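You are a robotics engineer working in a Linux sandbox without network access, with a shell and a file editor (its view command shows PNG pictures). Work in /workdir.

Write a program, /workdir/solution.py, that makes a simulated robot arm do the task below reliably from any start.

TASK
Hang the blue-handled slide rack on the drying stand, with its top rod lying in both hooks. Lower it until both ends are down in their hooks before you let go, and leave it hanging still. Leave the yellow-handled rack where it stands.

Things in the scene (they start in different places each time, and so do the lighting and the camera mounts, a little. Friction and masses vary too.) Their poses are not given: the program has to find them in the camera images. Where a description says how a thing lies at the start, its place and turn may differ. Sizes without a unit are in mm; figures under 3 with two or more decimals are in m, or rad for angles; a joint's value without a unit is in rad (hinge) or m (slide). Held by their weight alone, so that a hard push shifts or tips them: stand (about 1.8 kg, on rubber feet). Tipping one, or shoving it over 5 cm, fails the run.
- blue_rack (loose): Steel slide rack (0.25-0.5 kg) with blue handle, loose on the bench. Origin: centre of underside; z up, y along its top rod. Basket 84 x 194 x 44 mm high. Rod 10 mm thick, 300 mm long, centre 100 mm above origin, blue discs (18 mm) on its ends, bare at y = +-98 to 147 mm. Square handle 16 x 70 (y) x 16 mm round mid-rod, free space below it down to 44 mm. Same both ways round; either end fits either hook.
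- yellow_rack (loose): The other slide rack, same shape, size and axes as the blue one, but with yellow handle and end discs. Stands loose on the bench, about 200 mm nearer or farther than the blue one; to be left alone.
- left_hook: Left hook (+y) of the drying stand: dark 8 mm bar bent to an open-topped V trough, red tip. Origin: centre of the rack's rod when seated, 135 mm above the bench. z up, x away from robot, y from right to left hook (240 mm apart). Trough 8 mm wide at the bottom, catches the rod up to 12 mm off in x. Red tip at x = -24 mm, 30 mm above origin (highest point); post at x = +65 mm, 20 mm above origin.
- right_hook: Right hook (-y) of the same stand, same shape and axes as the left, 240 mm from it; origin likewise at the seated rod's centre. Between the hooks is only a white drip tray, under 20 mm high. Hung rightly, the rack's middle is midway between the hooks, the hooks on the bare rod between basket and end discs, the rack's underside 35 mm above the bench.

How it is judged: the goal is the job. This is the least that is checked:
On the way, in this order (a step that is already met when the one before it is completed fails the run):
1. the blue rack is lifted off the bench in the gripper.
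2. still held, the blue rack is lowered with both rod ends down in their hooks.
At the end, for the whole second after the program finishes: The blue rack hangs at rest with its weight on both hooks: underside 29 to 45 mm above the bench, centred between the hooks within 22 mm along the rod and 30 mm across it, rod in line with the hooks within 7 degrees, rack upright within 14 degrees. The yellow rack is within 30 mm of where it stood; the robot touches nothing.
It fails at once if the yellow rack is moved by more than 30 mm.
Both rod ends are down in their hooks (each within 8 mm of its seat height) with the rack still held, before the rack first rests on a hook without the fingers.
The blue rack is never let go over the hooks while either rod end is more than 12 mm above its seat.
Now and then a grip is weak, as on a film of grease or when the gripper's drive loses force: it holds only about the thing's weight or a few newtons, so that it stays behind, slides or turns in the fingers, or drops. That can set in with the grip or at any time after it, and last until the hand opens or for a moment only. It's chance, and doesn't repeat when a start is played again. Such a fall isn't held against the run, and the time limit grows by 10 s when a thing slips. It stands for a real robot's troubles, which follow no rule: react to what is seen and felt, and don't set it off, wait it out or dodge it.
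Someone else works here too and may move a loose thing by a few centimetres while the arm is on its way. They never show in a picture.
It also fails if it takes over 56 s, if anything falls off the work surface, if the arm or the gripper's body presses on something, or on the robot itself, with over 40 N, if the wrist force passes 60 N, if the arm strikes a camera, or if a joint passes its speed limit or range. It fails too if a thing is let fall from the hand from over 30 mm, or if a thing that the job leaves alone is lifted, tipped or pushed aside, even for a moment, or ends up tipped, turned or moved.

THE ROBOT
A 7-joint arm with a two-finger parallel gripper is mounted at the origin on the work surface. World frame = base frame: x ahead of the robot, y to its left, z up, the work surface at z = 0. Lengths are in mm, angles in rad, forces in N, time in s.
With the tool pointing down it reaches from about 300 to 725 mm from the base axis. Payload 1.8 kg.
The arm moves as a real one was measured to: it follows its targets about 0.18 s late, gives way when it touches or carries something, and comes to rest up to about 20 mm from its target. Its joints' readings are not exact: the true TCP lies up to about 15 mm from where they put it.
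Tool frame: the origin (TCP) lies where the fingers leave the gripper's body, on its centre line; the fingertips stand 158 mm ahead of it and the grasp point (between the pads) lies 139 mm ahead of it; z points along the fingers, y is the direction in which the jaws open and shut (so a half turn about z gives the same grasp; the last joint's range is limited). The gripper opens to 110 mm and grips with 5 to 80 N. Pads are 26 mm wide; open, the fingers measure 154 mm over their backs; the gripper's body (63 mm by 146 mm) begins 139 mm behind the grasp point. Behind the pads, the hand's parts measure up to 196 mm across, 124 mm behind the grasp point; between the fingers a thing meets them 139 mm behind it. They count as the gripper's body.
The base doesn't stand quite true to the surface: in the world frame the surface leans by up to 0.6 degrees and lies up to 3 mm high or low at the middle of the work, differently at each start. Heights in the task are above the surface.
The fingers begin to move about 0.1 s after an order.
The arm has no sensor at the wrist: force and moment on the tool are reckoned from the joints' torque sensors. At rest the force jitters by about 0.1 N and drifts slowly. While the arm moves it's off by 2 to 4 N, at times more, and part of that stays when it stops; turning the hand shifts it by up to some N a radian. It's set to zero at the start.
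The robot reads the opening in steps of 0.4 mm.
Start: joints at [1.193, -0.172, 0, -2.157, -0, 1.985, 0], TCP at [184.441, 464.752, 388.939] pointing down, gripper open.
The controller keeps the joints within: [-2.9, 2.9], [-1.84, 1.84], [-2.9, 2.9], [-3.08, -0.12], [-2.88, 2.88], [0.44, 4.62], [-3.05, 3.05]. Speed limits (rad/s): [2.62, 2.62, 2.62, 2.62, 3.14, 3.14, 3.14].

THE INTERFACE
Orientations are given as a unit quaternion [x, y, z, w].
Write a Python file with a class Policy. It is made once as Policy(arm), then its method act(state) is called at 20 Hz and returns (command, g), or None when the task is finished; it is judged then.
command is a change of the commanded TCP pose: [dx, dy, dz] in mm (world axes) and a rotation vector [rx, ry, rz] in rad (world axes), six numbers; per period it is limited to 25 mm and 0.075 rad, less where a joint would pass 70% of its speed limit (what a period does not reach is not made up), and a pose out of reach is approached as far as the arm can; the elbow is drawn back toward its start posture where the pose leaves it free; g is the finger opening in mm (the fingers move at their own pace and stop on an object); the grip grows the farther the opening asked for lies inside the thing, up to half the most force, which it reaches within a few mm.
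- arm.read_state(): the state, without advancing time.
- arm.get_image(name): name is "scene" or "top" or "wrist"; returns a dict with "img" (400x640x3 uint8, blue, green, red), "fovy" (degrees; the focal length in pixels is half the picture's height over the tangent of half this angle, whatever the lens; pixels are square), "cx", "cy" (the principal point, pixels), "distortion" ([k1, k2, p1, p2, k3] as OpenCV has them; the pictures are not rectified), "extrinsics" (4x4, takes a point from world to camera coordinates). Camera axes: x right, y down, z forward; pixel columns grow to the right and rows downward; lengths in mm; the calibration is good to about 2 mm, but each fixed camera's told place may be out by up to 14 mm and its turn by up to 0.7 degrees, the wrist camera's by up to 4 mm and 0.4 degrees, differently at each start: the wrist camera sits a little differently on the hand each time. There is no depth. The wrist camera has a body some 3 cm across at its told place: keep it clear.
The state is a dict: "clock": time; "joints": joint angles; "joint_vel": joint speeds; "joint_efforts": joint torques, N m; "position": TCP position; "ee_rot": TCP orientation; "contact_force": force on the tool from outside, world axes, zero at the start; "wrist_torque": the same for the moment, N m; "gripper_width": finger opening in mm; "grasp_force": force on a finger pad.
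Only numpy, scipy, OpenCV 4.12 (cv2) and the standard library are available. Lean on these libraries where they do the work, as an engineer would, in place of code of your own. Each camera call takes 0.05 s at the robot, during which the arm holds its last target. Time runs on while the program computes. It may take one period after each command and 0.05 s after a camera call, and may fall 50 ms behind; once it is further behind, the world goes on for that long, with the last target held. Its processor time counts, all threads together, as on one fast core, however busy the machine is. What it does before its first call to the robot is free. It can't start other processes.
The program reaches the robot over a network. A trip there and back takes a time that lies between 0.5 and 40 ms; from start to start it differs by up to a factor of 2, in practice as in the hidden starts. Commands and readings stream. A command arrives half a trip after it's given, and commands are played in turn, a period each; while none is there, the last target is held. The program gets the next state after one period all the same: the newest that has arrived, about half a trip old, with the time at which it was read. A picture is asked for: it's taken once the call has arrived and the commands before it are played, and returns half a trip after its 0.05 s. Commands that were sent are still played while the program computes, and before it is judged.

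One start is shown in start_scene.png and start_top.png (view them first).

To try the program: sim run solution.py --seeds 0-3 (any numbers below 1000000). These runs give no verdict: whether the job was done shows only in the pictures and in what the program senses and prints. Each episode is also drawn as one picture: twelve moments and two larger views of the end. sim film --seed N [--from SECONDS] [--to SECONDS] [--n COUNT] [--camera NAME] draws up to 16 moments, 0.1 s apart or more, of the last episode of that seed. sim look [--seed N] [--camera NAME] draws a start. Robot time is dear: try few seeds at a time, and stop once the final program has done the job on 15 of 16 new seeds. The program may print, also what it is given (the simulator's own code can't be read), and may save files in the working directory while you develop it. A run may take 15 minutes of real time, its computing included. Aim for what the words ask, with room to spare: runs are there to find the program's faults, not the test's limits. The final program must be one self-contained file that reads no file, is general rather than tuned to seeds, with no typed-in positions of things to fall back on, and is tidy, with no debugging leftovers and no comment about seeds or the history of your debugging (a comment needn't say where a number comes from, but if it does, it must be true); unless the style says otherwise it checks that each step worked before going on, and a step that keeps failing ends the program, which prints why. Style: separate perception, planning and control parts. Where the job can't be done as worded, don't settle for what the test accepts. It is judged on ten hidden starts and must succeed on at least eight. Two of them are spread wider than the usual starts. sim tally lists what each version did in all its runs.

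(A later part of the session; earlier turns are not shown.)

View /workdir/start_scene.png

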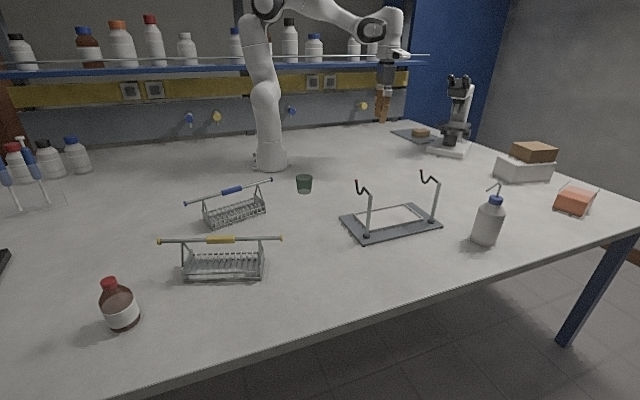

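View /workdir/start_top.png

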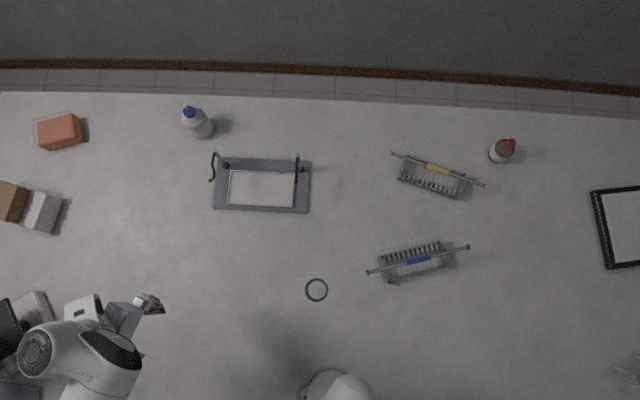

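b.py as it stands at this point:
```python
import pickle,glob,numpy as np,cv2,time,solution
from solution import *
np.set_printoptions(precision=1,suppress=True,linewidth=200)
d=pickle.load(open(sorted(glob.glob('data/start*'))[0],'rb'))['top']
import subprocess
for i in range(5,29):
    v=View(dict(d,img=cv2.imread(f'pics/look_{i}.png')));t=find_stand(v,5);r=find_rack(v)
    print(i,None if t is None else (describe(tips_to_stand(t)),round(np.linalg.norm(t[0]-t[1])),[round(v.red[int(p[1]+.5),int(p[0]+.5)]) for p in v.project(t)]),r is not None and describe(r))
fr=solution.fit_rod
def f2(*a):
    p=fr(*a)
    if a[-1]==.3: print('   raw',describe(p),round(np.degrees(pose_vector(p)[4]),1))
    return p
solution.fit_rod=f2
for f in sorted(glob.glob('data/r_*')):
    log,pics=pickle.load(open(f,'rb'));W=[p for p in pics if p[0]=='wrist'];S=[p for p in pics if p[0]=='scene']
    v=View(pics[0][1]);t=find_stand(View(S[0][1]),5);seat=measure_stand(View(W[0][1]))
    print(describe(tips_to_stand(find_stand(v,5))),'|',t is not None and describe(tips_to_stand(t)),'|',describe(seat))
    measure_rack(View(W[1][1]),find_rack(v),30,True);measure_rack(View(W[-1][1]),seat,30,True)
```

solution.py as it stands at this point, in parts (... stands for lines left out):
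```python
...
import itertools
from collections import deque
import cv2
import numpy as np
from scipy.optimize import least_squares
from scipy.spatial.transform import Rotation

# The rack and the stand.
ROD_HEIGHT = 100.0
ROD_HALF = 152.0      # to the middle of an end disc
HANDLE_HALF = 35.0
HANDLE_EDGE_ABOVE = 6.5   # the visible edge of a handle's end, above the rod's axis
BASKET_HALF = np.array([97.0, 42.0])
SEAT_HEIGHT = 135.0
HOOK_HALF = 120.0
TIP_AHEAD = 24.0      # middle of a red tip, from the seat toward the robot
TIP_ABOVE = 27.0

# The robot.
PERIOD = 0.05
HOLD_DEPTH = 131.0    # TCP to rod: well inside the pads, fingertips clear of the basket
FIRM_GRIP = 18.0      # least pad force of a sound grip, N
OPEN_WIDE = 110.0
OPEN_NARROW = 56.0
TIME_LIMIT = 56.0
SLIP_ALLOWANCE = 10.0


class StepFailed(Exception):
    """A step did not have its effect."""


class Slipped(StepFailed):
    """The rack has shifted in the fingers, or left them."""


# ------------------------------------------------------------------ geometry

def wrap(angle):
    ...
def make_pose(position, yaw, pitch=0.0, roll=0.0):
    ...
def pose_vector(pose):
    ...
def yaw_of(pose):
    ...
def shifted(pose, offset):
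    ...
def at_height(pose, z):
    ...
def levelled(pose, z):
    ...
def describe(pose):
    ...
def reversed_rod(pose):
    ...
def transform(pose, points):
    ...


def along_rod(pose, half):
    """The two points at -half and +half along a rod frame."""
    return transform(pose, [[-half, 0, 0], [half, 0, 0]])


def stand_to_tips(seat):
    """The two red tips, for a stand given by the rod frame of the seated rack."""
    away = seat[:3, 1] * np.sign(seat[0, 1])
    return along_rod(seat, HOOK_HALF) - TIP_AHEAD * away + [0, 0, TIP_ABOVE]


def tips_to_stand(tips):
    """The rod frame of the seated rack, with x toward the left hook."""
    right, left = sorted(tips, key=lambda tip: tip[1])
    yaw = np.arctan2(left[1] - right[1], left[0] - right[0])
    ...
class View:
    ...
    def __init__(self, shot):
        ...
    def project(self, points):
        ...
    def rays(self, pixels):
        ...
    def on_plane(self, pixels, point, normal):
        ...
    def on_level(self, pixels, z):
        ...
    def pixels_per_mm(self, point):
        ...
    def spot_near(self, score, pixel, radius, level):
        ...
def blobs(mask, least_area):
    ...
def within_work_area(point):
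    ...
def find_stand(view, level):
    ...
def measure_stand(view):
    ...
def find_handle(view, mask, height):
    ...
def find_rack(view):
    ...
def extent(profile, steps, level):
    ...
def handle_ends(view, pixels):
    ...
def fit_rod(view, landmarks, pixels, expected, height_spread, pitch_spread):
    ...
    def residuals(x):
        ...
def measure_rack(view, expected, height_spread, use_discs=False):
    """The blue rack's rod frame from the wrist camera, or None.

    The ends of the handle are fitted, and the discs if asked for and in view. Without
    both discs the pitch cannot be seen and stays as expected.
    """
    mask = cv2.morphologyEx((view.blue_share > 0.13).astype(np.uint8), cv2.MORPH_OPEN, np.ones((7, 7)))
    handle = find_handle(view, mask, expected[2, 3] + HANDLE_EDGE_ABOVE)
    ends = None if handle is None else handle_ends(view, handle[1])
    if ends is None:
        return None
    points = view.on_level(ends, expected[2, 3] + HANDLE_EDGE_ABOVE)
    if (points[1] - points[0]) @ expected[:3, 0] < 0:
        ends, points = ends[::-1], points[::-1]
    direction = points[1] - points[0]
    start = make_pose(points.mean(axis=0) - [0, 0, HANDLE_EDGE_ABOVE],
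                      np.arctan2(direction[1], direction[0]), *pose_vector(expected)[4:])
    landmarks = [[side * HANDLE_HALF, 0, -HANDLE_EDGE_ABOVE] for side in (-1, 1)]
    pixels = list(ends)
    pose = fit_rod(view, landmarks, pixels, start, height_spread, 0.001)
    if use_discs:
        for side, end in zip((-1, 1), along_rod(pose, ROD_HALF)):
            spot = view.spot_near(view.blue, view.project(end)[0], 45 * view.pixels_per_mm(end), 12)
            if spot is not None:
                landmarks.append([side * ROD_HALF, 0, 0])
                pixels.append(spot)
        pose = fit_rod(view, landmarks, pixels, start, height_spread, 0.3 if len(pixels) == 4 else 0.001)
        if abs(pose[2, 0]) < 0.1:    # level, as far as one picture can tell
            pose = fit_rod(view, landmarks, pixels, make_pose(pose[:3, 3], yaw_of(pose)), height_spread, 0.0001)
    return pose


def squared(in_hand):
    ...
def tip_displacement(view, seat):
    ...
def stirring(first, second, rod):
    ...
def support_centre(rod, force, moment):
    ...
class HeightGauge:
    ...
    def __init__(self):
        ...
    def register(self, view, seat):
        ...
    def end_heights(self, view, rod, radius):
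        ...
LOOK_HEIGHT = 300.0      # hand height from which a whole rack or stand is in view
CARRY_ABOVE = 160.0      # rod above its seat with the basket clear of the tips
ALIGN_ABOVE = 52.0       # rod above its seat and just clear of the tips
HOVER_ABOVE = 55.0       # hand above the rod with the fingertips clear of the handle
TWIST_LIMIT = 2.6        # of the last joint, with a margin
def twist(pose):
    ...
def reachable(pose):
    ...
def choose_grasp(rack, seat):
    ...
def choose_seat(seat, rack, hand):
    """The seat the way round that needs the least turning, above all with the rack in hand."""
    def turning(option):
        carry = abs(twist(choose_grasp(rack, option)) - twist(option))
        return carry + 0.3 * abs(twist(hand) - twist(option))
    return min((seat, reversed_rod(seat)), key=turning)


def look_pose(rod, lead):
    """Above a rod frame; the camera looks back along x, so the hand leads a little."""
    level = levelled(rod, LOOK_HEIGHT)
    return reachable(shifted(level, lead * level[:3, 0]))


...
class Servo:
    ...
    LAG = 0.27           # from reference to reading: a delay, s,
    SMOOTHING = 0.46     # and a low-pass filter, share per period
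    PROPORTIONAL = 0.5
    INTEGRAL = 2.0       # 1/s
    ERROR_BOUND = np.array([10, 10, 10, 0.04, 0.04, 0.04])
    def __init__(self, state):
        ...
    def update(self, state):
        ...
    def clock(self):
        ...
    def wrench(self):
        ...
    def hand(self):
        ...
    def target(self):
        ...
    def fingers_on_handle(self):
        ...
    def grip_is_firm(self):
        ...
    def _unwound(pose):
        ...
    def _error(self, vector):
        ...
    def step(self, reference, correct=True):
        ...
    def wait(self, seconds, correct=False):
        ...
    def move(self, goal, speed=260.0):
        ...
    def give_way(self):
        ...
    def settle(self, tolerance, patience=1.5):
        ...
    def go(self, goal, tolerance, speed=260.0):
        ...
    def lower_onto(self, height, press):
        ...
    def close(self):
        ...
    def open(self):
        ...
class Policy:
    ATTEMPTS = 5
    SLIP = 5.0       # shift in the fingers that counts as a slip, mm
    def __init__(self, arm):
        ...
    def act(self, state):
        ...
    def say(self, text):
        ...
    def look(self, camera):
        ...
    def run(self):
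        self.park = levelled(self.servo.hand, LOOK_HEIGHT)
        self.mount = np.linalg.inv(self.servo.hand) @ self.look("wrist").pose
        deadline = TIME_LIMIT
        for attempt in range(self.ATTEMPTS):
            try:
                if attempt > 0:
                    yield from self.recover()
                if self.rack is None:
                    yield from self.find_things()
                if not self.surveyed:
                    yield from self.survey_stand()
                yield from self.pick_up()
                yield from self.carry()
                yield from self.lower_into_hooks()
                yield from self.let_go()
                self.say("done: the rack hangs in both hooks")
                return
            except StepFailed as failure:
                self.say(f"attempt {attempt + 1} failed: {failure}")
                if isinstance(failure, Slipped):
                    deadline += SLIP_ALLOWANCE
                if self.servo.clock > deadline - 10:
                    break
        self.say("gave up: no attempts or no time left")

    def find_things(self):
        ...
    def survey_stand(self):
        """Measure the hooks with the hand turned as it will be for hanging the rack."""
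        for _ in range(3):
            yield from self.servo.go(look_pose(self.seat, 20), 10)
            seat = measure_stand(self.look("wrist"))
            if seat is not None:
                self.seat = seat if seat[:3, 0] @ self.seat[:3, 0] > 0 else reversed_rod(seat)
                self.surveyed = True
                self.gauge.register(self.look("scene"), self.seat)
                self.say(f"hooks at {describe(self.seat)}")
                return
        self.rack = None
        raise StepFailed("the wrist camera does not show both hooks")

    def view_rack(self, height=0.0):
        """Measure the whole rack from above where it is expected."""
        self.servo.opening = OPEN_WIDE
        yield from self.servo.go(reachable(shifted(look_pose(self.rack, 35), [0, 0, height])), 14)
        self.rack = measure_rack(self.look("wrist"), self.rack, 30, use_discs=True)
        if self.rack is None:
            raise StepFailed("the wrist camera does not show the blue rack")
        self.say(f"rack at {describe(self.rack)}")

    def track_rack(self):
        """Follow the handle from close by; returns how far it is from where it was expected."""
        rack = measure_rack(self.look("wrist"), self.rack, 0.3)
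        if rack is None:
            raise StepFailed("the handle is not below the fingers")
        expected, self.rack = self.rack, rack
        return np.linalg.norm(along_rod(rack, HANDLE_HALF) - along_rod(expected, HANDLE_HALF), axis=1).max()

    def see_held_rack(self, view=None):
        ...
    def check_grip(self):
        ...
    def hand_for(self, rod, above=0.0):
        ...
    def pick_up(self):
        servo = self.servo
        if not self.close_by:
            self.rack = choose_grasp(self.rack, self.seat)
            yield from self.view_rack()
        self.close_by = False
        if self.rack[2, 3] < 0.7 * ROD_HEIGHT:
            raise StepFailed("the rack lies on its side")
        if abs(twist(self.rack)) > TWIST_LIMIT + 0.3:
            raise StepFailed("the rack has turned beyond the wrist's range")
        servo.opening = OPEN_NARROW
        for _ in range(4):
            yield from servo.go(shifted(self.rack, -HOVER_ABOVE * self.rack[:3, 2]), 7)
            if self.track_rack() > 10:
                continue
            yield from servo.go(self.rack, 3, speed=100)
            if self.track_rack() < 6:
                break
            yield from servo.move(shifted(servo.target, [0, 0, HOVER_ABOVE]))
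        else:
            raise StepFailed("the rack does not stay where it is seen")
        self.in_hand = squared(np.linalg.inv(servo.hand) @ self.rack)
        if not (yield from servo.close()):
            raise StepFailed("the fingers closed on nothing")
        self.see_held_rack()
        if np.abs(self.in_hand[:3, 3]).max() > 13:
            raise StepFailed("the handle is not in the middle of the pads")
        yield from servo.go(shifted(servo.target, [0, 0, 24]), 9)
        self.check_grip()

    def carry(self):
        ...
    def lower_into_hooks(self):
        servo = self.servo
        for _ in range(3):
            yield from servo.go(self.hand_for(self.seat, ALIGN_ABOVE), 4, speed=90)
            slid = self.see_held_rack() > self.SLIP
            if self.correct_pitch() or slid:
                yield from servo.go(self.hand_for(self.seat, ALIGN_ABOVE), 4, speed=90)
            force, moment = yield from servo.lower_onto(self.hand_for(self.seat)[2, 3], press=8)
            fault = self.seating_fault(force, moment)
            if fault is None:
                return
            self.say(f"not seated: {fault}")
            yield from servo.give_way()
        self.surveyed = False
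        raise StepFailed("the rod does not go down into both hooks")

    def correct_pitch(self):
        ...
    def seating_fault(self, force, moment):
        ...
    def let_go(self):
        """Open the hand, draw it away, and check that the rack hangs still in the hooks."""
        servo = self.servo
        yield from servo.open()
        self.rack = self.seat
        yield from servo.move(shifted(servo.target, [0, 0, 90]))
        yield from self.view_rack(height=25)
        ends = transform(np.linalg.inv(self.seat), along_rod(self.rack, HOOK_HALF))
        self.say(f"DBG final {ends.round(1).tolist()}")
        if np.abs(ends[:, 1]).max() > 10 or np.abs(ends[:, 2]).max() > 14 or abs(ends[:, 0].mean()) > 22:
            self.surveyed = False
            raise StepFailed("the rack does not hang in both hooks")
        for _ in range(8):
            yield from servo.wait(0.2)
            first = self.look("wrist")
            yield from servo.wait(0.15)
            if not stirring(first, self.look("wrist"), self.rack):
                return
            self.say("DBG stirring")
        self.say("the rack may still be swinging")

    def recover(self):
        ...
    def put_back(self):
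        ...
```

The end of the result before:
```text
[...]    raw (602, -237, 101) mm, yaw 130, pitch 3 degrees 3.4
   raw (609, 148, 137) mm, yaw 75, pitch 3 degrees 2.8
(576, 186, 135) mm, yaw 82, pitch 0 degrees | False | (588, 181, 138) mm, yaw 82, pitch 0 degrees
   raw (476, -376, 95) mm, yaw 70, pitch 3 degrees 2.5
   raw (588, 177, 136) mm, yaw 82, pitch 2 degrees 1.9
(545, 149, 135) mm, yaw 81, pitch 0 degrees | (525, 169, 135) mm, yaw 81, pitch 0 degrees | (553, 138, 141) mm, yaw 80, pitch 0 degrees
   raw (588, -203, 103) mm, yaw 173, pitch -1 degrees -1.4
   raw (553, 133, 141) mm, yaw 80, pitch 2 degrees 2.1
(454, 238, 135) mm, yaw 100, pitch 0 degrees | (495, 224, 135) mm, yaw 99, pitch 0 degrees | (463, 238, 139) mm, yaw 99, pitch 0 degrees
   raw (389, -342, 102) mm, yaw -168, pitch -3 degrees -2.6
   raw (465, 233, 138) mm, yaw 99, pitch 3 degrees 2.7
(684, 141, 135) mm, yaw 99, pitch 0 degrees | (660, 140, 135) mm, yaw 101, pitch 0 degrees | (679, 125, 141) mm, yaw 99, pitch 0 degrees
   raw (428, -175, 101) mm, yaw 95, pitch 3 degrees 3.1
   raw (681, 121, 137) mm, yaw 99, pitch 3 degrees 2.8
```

```bash
cd /workdir; cat > b.py <<'E'
import pickle,glob,numpy as np,cv2,time,solution
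from solution import *
np.set_printoptions(precision=1,suppress=True,linewidth=200)
fr=solution.fit_rod;A=[]
def f2(*a):
    if a[-1]==.3: A.append(a)
    return fr(*a)
solution.fit_rod=f2;Z=[]
for f in sorted(glob.glob('data/r_*')):
    log,pics=pickle.load(open(f,'rb'));W=[p for p in pics if p[0]=='wrist']
    v=View(pics[0][1]);seat=measure_stand(View(W[0][1]));r=find_rack(v)
    if r[:3,0]@Servo(W[1][2]).hand[:3,0]<0:r=reversed_rod(r)
    r=measure_rack(View(W[1][1]),r,30,True);Z.append(measure_rack(View(W[3][1]),r,30)[2,3]);measure_rack(View(W[-1][1]),seat,30,True);Z.append(seat[2,3])
for L,h in((152,0),(150,3),(150,5),(151,3),(151,5),(150,7)):
    P=[];z=[]
    for v,lm,px,st,hs,ps in A:
        lm=lm[:2]+[[-L,0,-h],[L,0,-h]];P.append(np.degrees(pose_vector(fr(v,lm,px,st,hs,ps))[4]));z.append(fr(v,lm,px,make_pose(st[:3,3],yaw_of(st)),hs,1e-4)[2,3])
    print(L,h,np.mean(P).round(1),np.std(P).round(1),np.array(z)-Z)
E
python3 b.py
```

```text
152 0 2.6 0.5 [ 0.2  0.   1.5  1.7  1.4  1.3  4.8  1.2 -1.1  0.8 -0.7  2.4  1.2  2.3 -2.1 -0.1]
150 3 1.7 0.5 [2.7 2.3 4.  3.9 3.8 3.4 7.3 3.4 1.4 3.  1.7 4.7 3.6 4.6 0.4 2.2]
150 5 1.2 0.5 [ 1.2  0.7  2.3  2.3  2.2  1.8  5.8  1.8 -0.1  1.4  0.1  3.   2.   3.  -1.2  0.5]
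151 3 1.8 0.5 [ 0.3 -0.   1.5  1.6  1.4  1.2  4.9  1.1 -1.   0.7 -0.7  2.3  1.2  2.2 -2.1 -0.2]
151 5 1.2 0.5 [-1.2 -1.6 -0.1 -0.  -0.2 -0.5  3.4 -0.5 -2.6 -0.9 -2.4  0.7 -0.4  0.6 -3.6 -1.8]
150 7 0.6 0.5 [-0.4 -0.9  0.7  0.7  0.6  0.2  4.2  0.2 -1.7 -0.3 -1.6  1.4  0.4  1.3 -2.8 -1.1]
```

```bash
cd /workdir; python3 - <<'E'
s=open('solution.py').read()
def rep(a,b):
    global s
    assert a in s,a
    s=s.replace(a,b)
rep("ROD_HALF = 152.0      # to the middle of an end disc","ROD_HALF = 150.0\nDISC_RIM_ABOVE = 7.0      # the part of an end disc seen from above, over the rod's axis")
rep("[side * ROD_HALF, 0, 0]","[side * ROD_HALF, 0, -DISC_RIM_ABOVE]")
rep("abs(pose[2, 0]) < 0.1","abs(pose[2, 0]) < 0.07")
rep("self.rack, 0.3)","self.rack, 2)")
rep('''        for _ in range(3):
            yield from self.servo.go(look_pose(self.seat, 20), 10)''','''        for higher in (0, 40, 80):
            yield from self.servo.go(look_pose(self.seat, 20, higher), 10)''')
rep('''def look_pose(rod, lead):''','''def look_pose(rod, lead, higher):''')
rep("levelled(rod, LOOK_HEIGHT)","levelled(rod, LOOK_HEIGHT + higher)")
rep("reachable(shifted(look_pose(self.rack, 35), [0, 0, height]))","look_pose(self.rack, 35, higher)")
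rep("def view_rack(self, height=0.0)","def view_rack(self, higher=0.0)")
rep("view_rack(height=25)","view_rack(higher=25)")
open('solution.py','w').write(s)
E
cat > inj.py <<'E'
_Q=Policy
class Policy(_Q):
    n=0
    def act(s,st):
        r=super().act(st)
        if r is not None and s.servo.holding and s.n==0:
            h=s.servo.hand[:3,3]; d=np.linalg.norm(h[:2]-s.seat[:2,3]); d0=np.linalg.norm(h[:2]-s.rack[:2,3])
            if eval(COND): s.n=1; print('INJECT',st['clock'],h,d)
        if 1<=s.n<=4: s.n+=1; return r[0],19.0
        return r
E
cat > inj.sh <<'E'
(cat solution.py tail.py; echo "COND='$2'"; cat inj.py) > dev.py; sim run dev.py --seeds $1
E
sh inj.sh 10 "d0>10"
```

```text
seed 10: ran (41.98 s, 0.07 s of it while the program computed)
  peaks (forces smoothed over 0.04 s; joint_speed as a share of its limit): {'wrist_N': 7.75, 'joint_speed': 0.3}
  printed:
    /workdir/data/r_1799215329758849180.pkl
      2.8 s  hooks at (529, 179, 138) mm, yaw 77, pitch 0 degrees
      5.5 s  rack at (594, -107, 101) mm, yaw -38, pitch -0 degrees
      9.0 s  DBG in hand [-1.7 -2.3  0.1] 40
     10.1 s  DBG in hand [-1.7 -2.3  0.2] 40
     11.3 s  DBG in hand [-1.7 -2.3  0.2] 40
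    INJECT 11.8167 [592.59336983 -89.93615402 291.73265646] 276.2792757928497
     12.2 s  attempt 1 failed: the rack left the fingers
     14.0 s  rack at (580, -102, 102) mm, yaw -20, pitch -0 degrees
     16.7 s  hooks at (529, 178, 138) mm, yaw 77, pitch 0 degrees
     19.1 s  rack at (580, -103, 101) mm, yaw -20, pitch -0 degrees
     22.7 s  DBG in hand [ 0.2 -2.3  0. ] 18
     23.7 s  DBG in hand [ 0.1 -2.4 21.4] 18
     23.7 s  attempt 2 failed: the rack slides in the fingers
     28.2 s  DBG in hand [-0.5 -2.4 -0.6] 40
     29.3 s  DBG in hand [-0.4 -2.4 -0.7] 40
     30.5 s  DBG in hand [-0.4 -2.4 -0.7] 40
     33.3 s  DBG in hand [-0.  -2.7 -1.3] 40
     34.9 s  DBG in hand [-0.  -2.6 -1.4] 40
     35.0 s  DBG ends None [194.04728456 194.190524  ]
     37.0 s  DBG in hand [ 0.2 -2.7 -2.3] 40
     37.1 s  rod 3 mm above and -2 mm across its seat, borne with 11 N at 4 mm from its middle
     37.1 s  DBG along 0.2 ends None [-4.59282219 -2.33954932 11.481097  ] [-0.18831511  0.96760175 -0.38277581]
     40.1 s  rack at (528, 174, 139) mm, yaw 77, pitch 0 degrees
     40.1 s  DBG final [[-124.0, 0.6, -0.9], [116.0, 0.9, -0.9]]
     40.6 s  done: the rack hangs in both hooks
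seed 10 drawn, picture: /workdir/pics/film_12_10.png
1 run
```

```bash
cd /workdir; sed -i 's/^FIRM_GRIP = 18.0 /FIRM_GRIP = 24.0 /' solution.py; sh inj.sh 11-12 "d<230 and h[2]>280"; sh inj.sh 13 "d<20 and h[2]<260"; sh inj.sh 14 "d<110"
```

```text
seed 11: ran (34.67 s, 0.07 s of it while the program computed)
  peaks (forces smoothed over 0.04 s; joint_speed as a share of its limit): {'wrist_N': 8.41, 'joint_speed': 0.34}
  printed:
    /workdir/data/r_1799215390512917641.pkl
      3.0 s  hooks at (582, 144, 135) mm, yaw 73, pitch 0 degrees
      5.8 s  rack at (426, -256, 102) mm, yaw 103, pitch 0 degrees
      9.0 s  DBG in hand [2.6 1.3 1.4] 40
     10.1 s  DBG in hand [2.6 1.3 1.4] 40
     11.3 s  DBG in hand [2.6 1.3 1.4] 40
    INJECT 12.4333 [494.63584324 -63.6589987  297.54173092] 225.4445560513455
     12.9 s  attempt 1 failed: the rack left the fingers
     14.8 s  rack at (482, -74, 103) mm, yaw 81, pitch 0 degrees
     16.4 s  hooks at (582, 143, 135) mm, yaw 73, pitch 0 degrees
     18.1 s  rack at (481, -72, 101) mm, yaw 81, pitch -0 degrees
     21.5 s  DBG in hand [ 1.5  1.7 -1. ] 40
     22.6 s  DBG in hand [ 1.4  1.7 -0.8] 40
     23.8 s  DBG in hand [ 1.6  1.9 -1.3] 40
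     25.5 s  DBG in hand [ 1.8  1.9 -1. ] 40
     27.3 s  DBG in hand [ 1.7  1.9 -0.9] 40
     27.4 s  DBG ends [188.30843722 197.1908975 ] [190.25096706 189.70012776]
     29.5 s  DBG in hand [ 2.7  1.5 -3.4] 40
     29.6 s  rod 0 mm above and -3 mm across its seat, borne with 12 N at -10 mm from its middle
     29.6 s  DBG along 0.9 ends [137.9139939  135.23182296] [-4.85933069 -1.55171563 12.46559355] [-0.14001969  1.30541996  0.25572148]
     32.8 s  rack at (583, 140, 136) mm, yaw 73, pitch 0 degrees
     32.8 s  DBG final [[-122.8, 1.2, -0.9], [117.2, 1.4, -0.9]]
     33.3 s  done: the rack hangs in both hooks
seed 12: ran (23.37 s, 0.05 s of it while the program computed)
  peaks (forces smoothed over 0.04 s; joint_speed as a share of its limit): {'wrist_N': 6.06, 'joint_speed': 0.41}
  printed:
    /workdir/data/r_1799215390461540714.pkl
      2.5 s  hooks at (465, 333, 140) mm, yaw 78, pitch 0 degrees
      5.7 s  rack at (708, -143, 109) mm, yaw -23, pitch -0 degrees
      9.3 s  DBG in hand [ 0.2 -0.1  1.3] 40
     10.4 s  DBG in hand [ 0.2 -0.   1.4] 40
     11.6 s  DBG in hand [ 0.2 -0.1  1.5] 40
    INJECT 12.9667 [567.63959382 129.63197722 298.83070965] 227.3512298195602
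     13.4 s  attempt 1 failed: the rack left the fingers
     15.3 s  rack at (667, 195, 21) mm, yaw 90, pitch 0 degrees
     16.8 s  hooks at (465, 332, 140) mm, yaw 78, pitch 0 degrees
     18.9 s  rack at (666, 193, 22) mm, yaw 90, pitch 0 degrees
     18.9 s  attempt 2 failed: the rack lies on its side
     19.9 s  rack at (666, 193, 22) mm, yaw 90, pitch 0 degrees
     19.9 s  attempt 3 failed: the rack lies on its side
     21.0 s  rack at (667, 193, 21) mm, yaw 90, pitch 0 degrees
     21.0 s  attempt 4 failed: the rack lies on its side
     22.0 s  rack at (666, 193, 21) mm, yaw 90, pitch 0 degrees
     22.0 s  attempt 5 failed: the rack lies on its side
     22.0 s  gave up: no attempts or no time left
seed 11 drawn, picture: /workdir/pics/film_14_11.png
seed 12 drawn, picture: /workdir/pics/film_14_12.png
2 run
seed 13: ran (35.86 s)
  peaks (forces smoothed over 0.04 s; joint_speed as a share of its limit): {'wrist_N': 12.26, 'joint_speed': 0.28}; upsets: ['blue_rack was moved 32 mm at 6.0 s']
  printed:
    /workdir/data/r_1799215435151489385.pkl
      3.0 s  hooks at (568, 153, 140) mm, yaw 81, pitch 0 degrees
      5.6 s  rack at (686, -143, 107) mm, yaw 98, pitch 0 degrees
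     10.5 s  DBG in hand [ 0.3  2.3 -0.5] 40
     11.7 s  DBG in hand [ 0.3  2.3 -0.5] 40
     12.9 s  DBG in hand [ 0.3  2.3 -0.6] 40
     15.4 s  DBG in hand [ 0.3  2.2 -0.6] 40
    INJECT 16.1583 [562.31658564 150.33431895 256.32578128] 5.797811419709601
     16.6 s  attempt 1 failed: the rack left the fingers
     18.9 s  rack at (567, 145, 140) mm, yaw 81, pitch -0 degrees
     19.8 s  hooks at (568, 153, 140) mm, yaw 81, pitch 0 degrees
     20.3 s  rack at (567, 145, 141) mm, yaw 81, pitch 0 degrees
     23.5 s  DBG in hand [ 1.7  2.1 -0.7] 29
     24.6 s  DBG in hand [1.7 2.  1. ] 40
     25.7 s  DBG in hand [1.7 2.1 1. ] 40
     26.6 s  DBG in hand [1.7 2.1 1. ] 40
     28.4 s  DBG in hand [1.7 2.  1.1] 40
     28.5 s  DBG ends [194.15481812 193.15224381] [195.03939797 194.7673473 ]
     30.7 s  DBG in hand [1.5 1.9 1.2] 40
     30.8 s  rod 1 mm above and -1 mm across its seat, borne with 14 N at -6 mm from its middle
     30.8 s  DBG along -0.1 ends [141.4332295  144.47336275] [-4.08571984 -1.30492174 14.1702129 ] [-0.06642837  1.75521512  0.22377229]
     34.0 s  rack at (569, 149, 141) mm, yaw 81, pitch 0 degrees
     34.0 s  DBG final [[-123.4, 2.3, -0.6], [116.6, 2.4, -0.6]]
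     34.5 s  done: the rack hangs in both hooks
seed 13 drawn, picture: /workdir/pics/film_15_13.png
1 run
seed 14: ran (45.21 s, 0.06 s of it while the program computed)
  peaks (forces smoothed over 0.04 s; joint_speed as a share of its limit): {'wrist_N': 23.56, 'joint_speed': 0.34}
  printed:
    /workdir/data/r_1799215484611856670.pkl
      3.2 s  hooks at (665, 122, 143) mm, yaw 102, pitch 0 degrees
      5.6 s  rack at (556, -180, 109) mm, yaw 97, pitch 0 degrees
      8.8 s  DBG in hand [2.2 0.5 2.2] 40
      9.9 s  DBG in hand [2.1 0.5 2.5] 40
     11.1 s  DBG in hand [2.  0.4 2.7] 40
    INJECT 12.35 [628.09543259  32.01989179 304.66674931] 97.27879297729494
     12.8 s  attempt 1 failed: the rack left the fingers
     14.9 s  rack at (662, 131, 112) mm, yaw 101, pitch -0 degrees
     16.2 s  hooks at (665, 122, 142) mm, yaw 102, pitch 0 degrees
     17.0 s  rack at (661, 134, 129) mm, yaw 101, pitch -5 degrees
     20.5 s  DBG in hand [2.  0.3 2.2] 40
     21.5 s  DBG in hand [0.7 0.8 5.6] 40
     22.7 s  DBG in hand [-2.6  1.2 13.7] 40
     22.7 s  attempt 2 failed: the rack slides in the fingers
     30.2 s  DBG in hand [ 1.9  0.5 -0.4] 40
     31.3 s  DBG in hand [-0.4  0.9  5.2] 40
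     31.3 s  attempt 3 failed: the rack slides in the fingers
     36.7 s  DBG in hand [ 2.3  0.2 -0.5] 40
     37.9 s  DBG in hand [0.3 1.  4.4] 40
     37.9 s  attempt 4 failed: the rack slides in the fingers
     42.8 s  DBG in hand [ 2.7  0.4 -0.4] 40
     43.8 s  DBG in hand [-0.2  0.8  9. ] 40
     43.8 s  attempt 5 failed: the rack slides in the fingers
     43.8 s  gave up: no attempts or no time left
seed 14 drawn, picture: /workdir/pics/film_16_14.png
1 run
```

```bash
cd /workdir; sim film --seed 14 --from 12.3 --to 24 --n 12 --camera scene; sim film --seed 12 --from 12.8 --to 14.2 --n 12 --camera scene
```

View /workdir/pics/film_16_14.png

View /workdir/pics/film_14_12.png

```text
picture: /workdir/pics/part_1_14.png
picture: /workdir/pics/part_2_12.png
```

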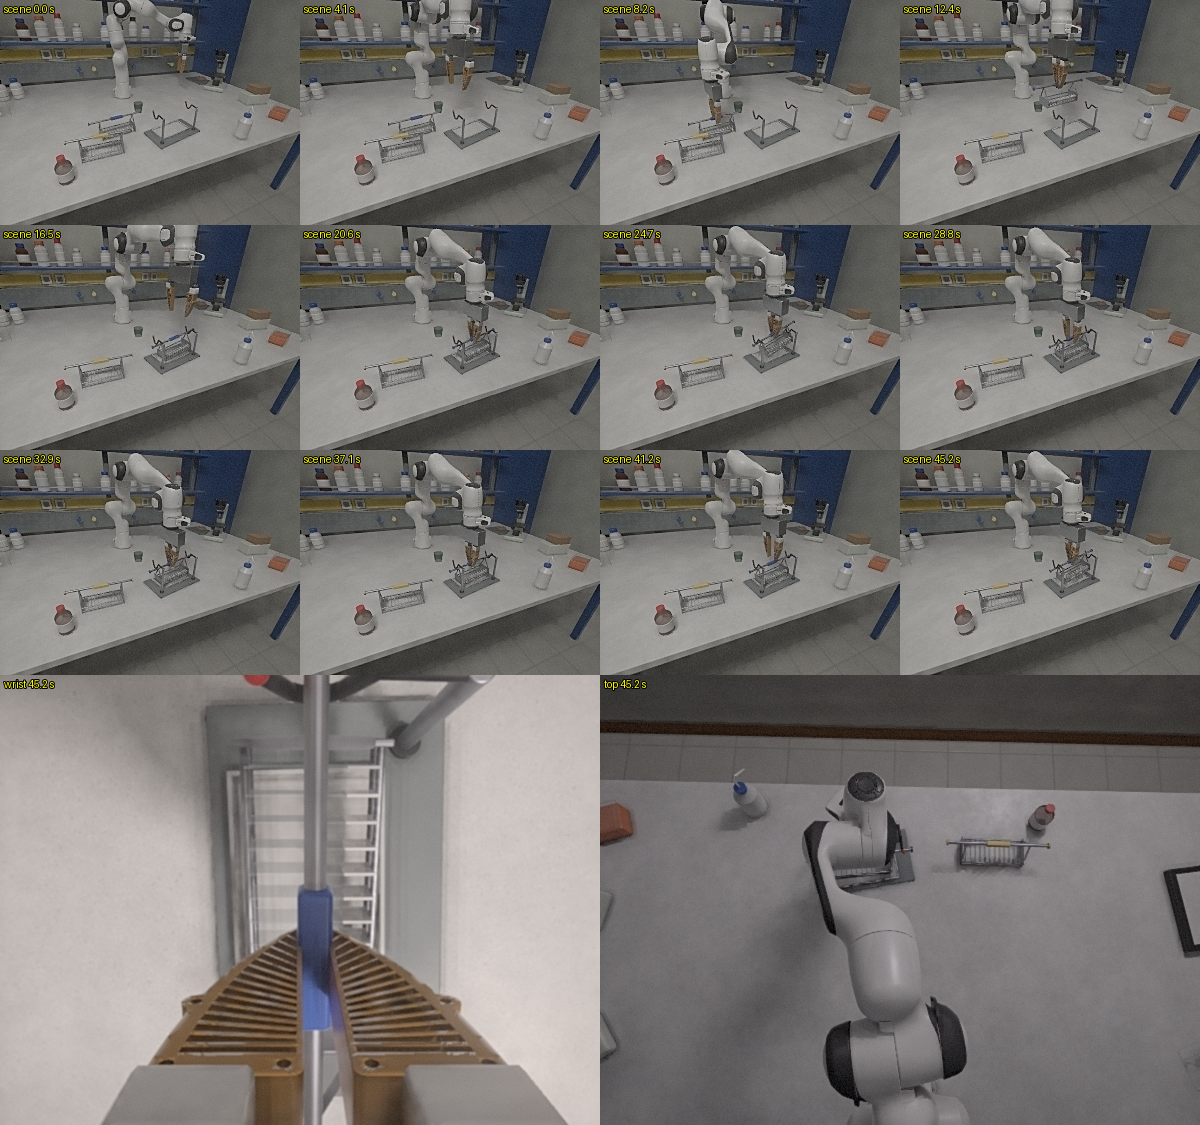

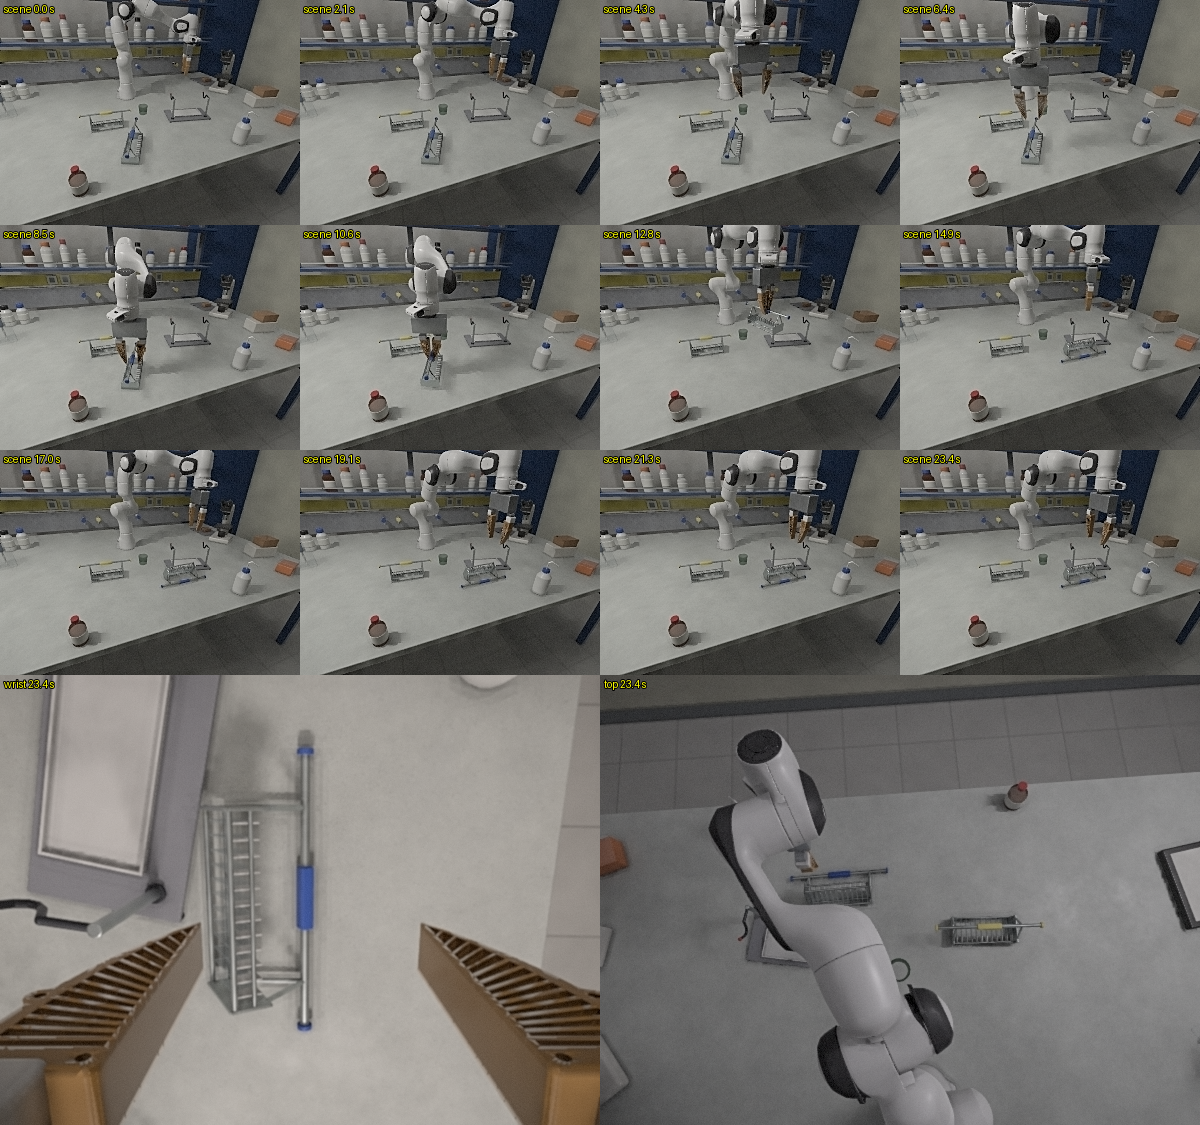

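```bash
cd /workdir; python3 - <<'E'
s=open('solution.py').read()
def rep(a,b):
    global s
    assert a in s,a
    s=s.replace(a,b)
rep("TIP_ABOVE = 27.0\n","TIP_ABOVE = 27.0\nPOST_BEHIND = 65.0\n")
rep('''def stand_to_tips(seat):
    """The two red tips, for a stand given by the rod frame of the seated rack."""
    away = seat[:3, 1] * np.sign(seat[0, 1])
    return along_rod(seat, HOOK_HALF) - TIP_AHEAD * away + [0, 0, TIP_ABOVE]
''','''def toward_posts(seat):
    """The stand's x axis, for a stand given by the rod frame of the seated rack."""
    return seat[:3, 1] * np.sign(seat[0, 1])


def stand_to_tips(seat):
    """The two red tips, at -x and +x of the seat."""
    return along_rod(seat, HOOK_HALF) - TIP_AHEAD * toward_posts(seat) + [0, 0, TIP_ABOVE]
''')
rep('''def look_pose(''','''def way_out(rack, seat):
    """If a rod end lies beneath a hook, a pose beside it from which the rack can rise; else None."""
    clear_ahead, clear_beside = TIP_AHEAD + 24, ROD_HALF + 14
    rod, normal = rack[:3, 0], seat[:3, 0]
    if abs(rod @ normal) < 0.3:
        return None
    for hook in along_rod(seat, HOOK_HALF):
        reach = (hook - rack[:3, 3]) @ normal / (rod @ normal)
        crossing = rack[:3, 3] + reach * rod
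        behind = (crossing - hook) @ toward_posts(seat)
        if abs(reach) > clear_beside - 4 or crossing[2] > hook[2] - 12 or not 10 - clear_ahead < behind < POST_BEHIND:
            continue
        if abs((rack[:3, 3] - seat[:3, 3]) @ normal) > HOOK_HALF:    # beside the stand: draw it back
            return shifted(rack, -np.sign(reach) * (clear_beside - abs(reach)) * rod)
        pivot = rack[:3, 3] - np.sign(reach) * HOOK_HALF * rod       # between the hooks: swing it out
        old, new = crossing - pivot, crossing - pivot - (behind + clear_ahead) * toward_posts(seat)
        swing = np.eye(4)
        swing[:3, :3] = Rotation.from_euler("z", np.arctan2(new[1], new[0]) - np.arctan2(old[1], old[0])).as_matrix()
        return shifted(swing @ shifted(rack, -pivot), pivot)
    return None


def look_pose(''')
rep('''        yield from servo.go(shifted(servo.target, [0, 0, 24]), 9)
''','''        if not servo.grip_is_firm:
            raise Slipped("the grip has no force")
        clear = way_out(self.rack, self.seat)
        if clear is not None:
            self.say("a rod end lies beneath a hook; drawing it out")
            yield from servo.go(self.hand_for(self.rack, 5), 5)
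            yield from servo.go(self.hand_for(clear, 8), 6, speed=30)
            self.rack = clear
        yield from servo.go(shifted(servo.target, [0, 0, 24]), 9)
''')
rep('''class Slipped(StepFailed):''','''class BeyondRepair(StepFailed):
    """Trying again would not help."""


class Slipped(StepFailed):''')
rep('raise StepFailed("the rack lies on its side")','raise BeyondRepair("the rack has toppled, and there is no move for righting it")')
rep('''                if self.servo.clock > deadline - 10:
                    break
        self.say("gave up: no attempts or no time left")
''','''                if isinstance(failure, BeyondRepair) or self.servo.clock > deadline - 10:
                    break
        self.say("giving up: the rack is not hung")
        if self.servo.holding:
            try:
                yield from self.put_back()
            except StepFailed as failure:
                self.say(f"could not set the rack down: {failure}")
''')
open('solution.py','w').write(s)
E
sh inj.sh 14 "d<110"
```

```text
seed 14: ran (33.77 s, 0.05 s of it while the program computed)
  peaks (forces smoothed over 0.04 s; joint_speed as a share of its limit): {'wrist_N': 9.59, 'joint_speed': 0.34}
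  printed:
    /workdir/data/r_1799215628930294551.pkl
      3.2 s  hooks at (665, 122, 143) mm, yaw 102, pitch 0 degrees
      5.6 s  rack at (556, -180, 109) mm, yaw 97, pitch 0 degrees
      8.8 s  DBG in hand [2.2 0.5 2.2] 40
      9.9 s  DBG in hand [2.1 0.5 2.5] 40
     11.1 s  DBG in hand [2.  0.4 2.7] 40
    INJECT 12.35 [628.09543259  32.01989179 304.66674931] 97.27879297729494
     12.8 s  attempt 1 failed: the rack left the fingers
     14.9 s  rack at (662, 131, 112) mm, yaw 101, pitch -0 degrees
     16.2 s  hooks at (665, 122, 142) mm, yaw 102, pitch 0 degrees
     17.0 s  rack at (661, 134, 129) mm, yaw 101, pitch -5 degrees
     20.5 s  DBG in hand [2.  0.3 2.2] 40
     20.5 s  a rod end lies beneath a hook; drawing it out
     22.9 s  DBG in hand [2.1 0.4 1.8] 40
     24.1 s  DBG in hand [2.8 0.3 0.3] 40
     25.0 s  DBG in hand [2.8 0.5 0.4] 40
     26.9 s  DBG in hand [2.8 0.4 0.3] 40
     26.9 s  DBG ends [198.09312234 198.09421396] [197.63135416 197.52188631]
     29.1 s  DBG in hand [2.7 0.5 0.8] 40
     29.1 s  rod 0 mm above and -1 mm across its seat, borne with 12 N at -11 mm from its middle
     29.1 s  DBG along -0.3 ends None [-5.24496751  0.58665715 12.01979496] [-0.18310022  1.28886524 -0.07433804]
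     31.9 s  rack at (667, 117, 143) mm, yaw 102, pitch 0 degrees
     31.9 s  DBG final [[-125.5, 0.5, -0.6], [114.5, 0.6, -0.6]]
     32.4 s  done: the rack hangs in both hooks
seed 14 drawn, picture: /workdir/pics/film_17_14.png
1 run
```

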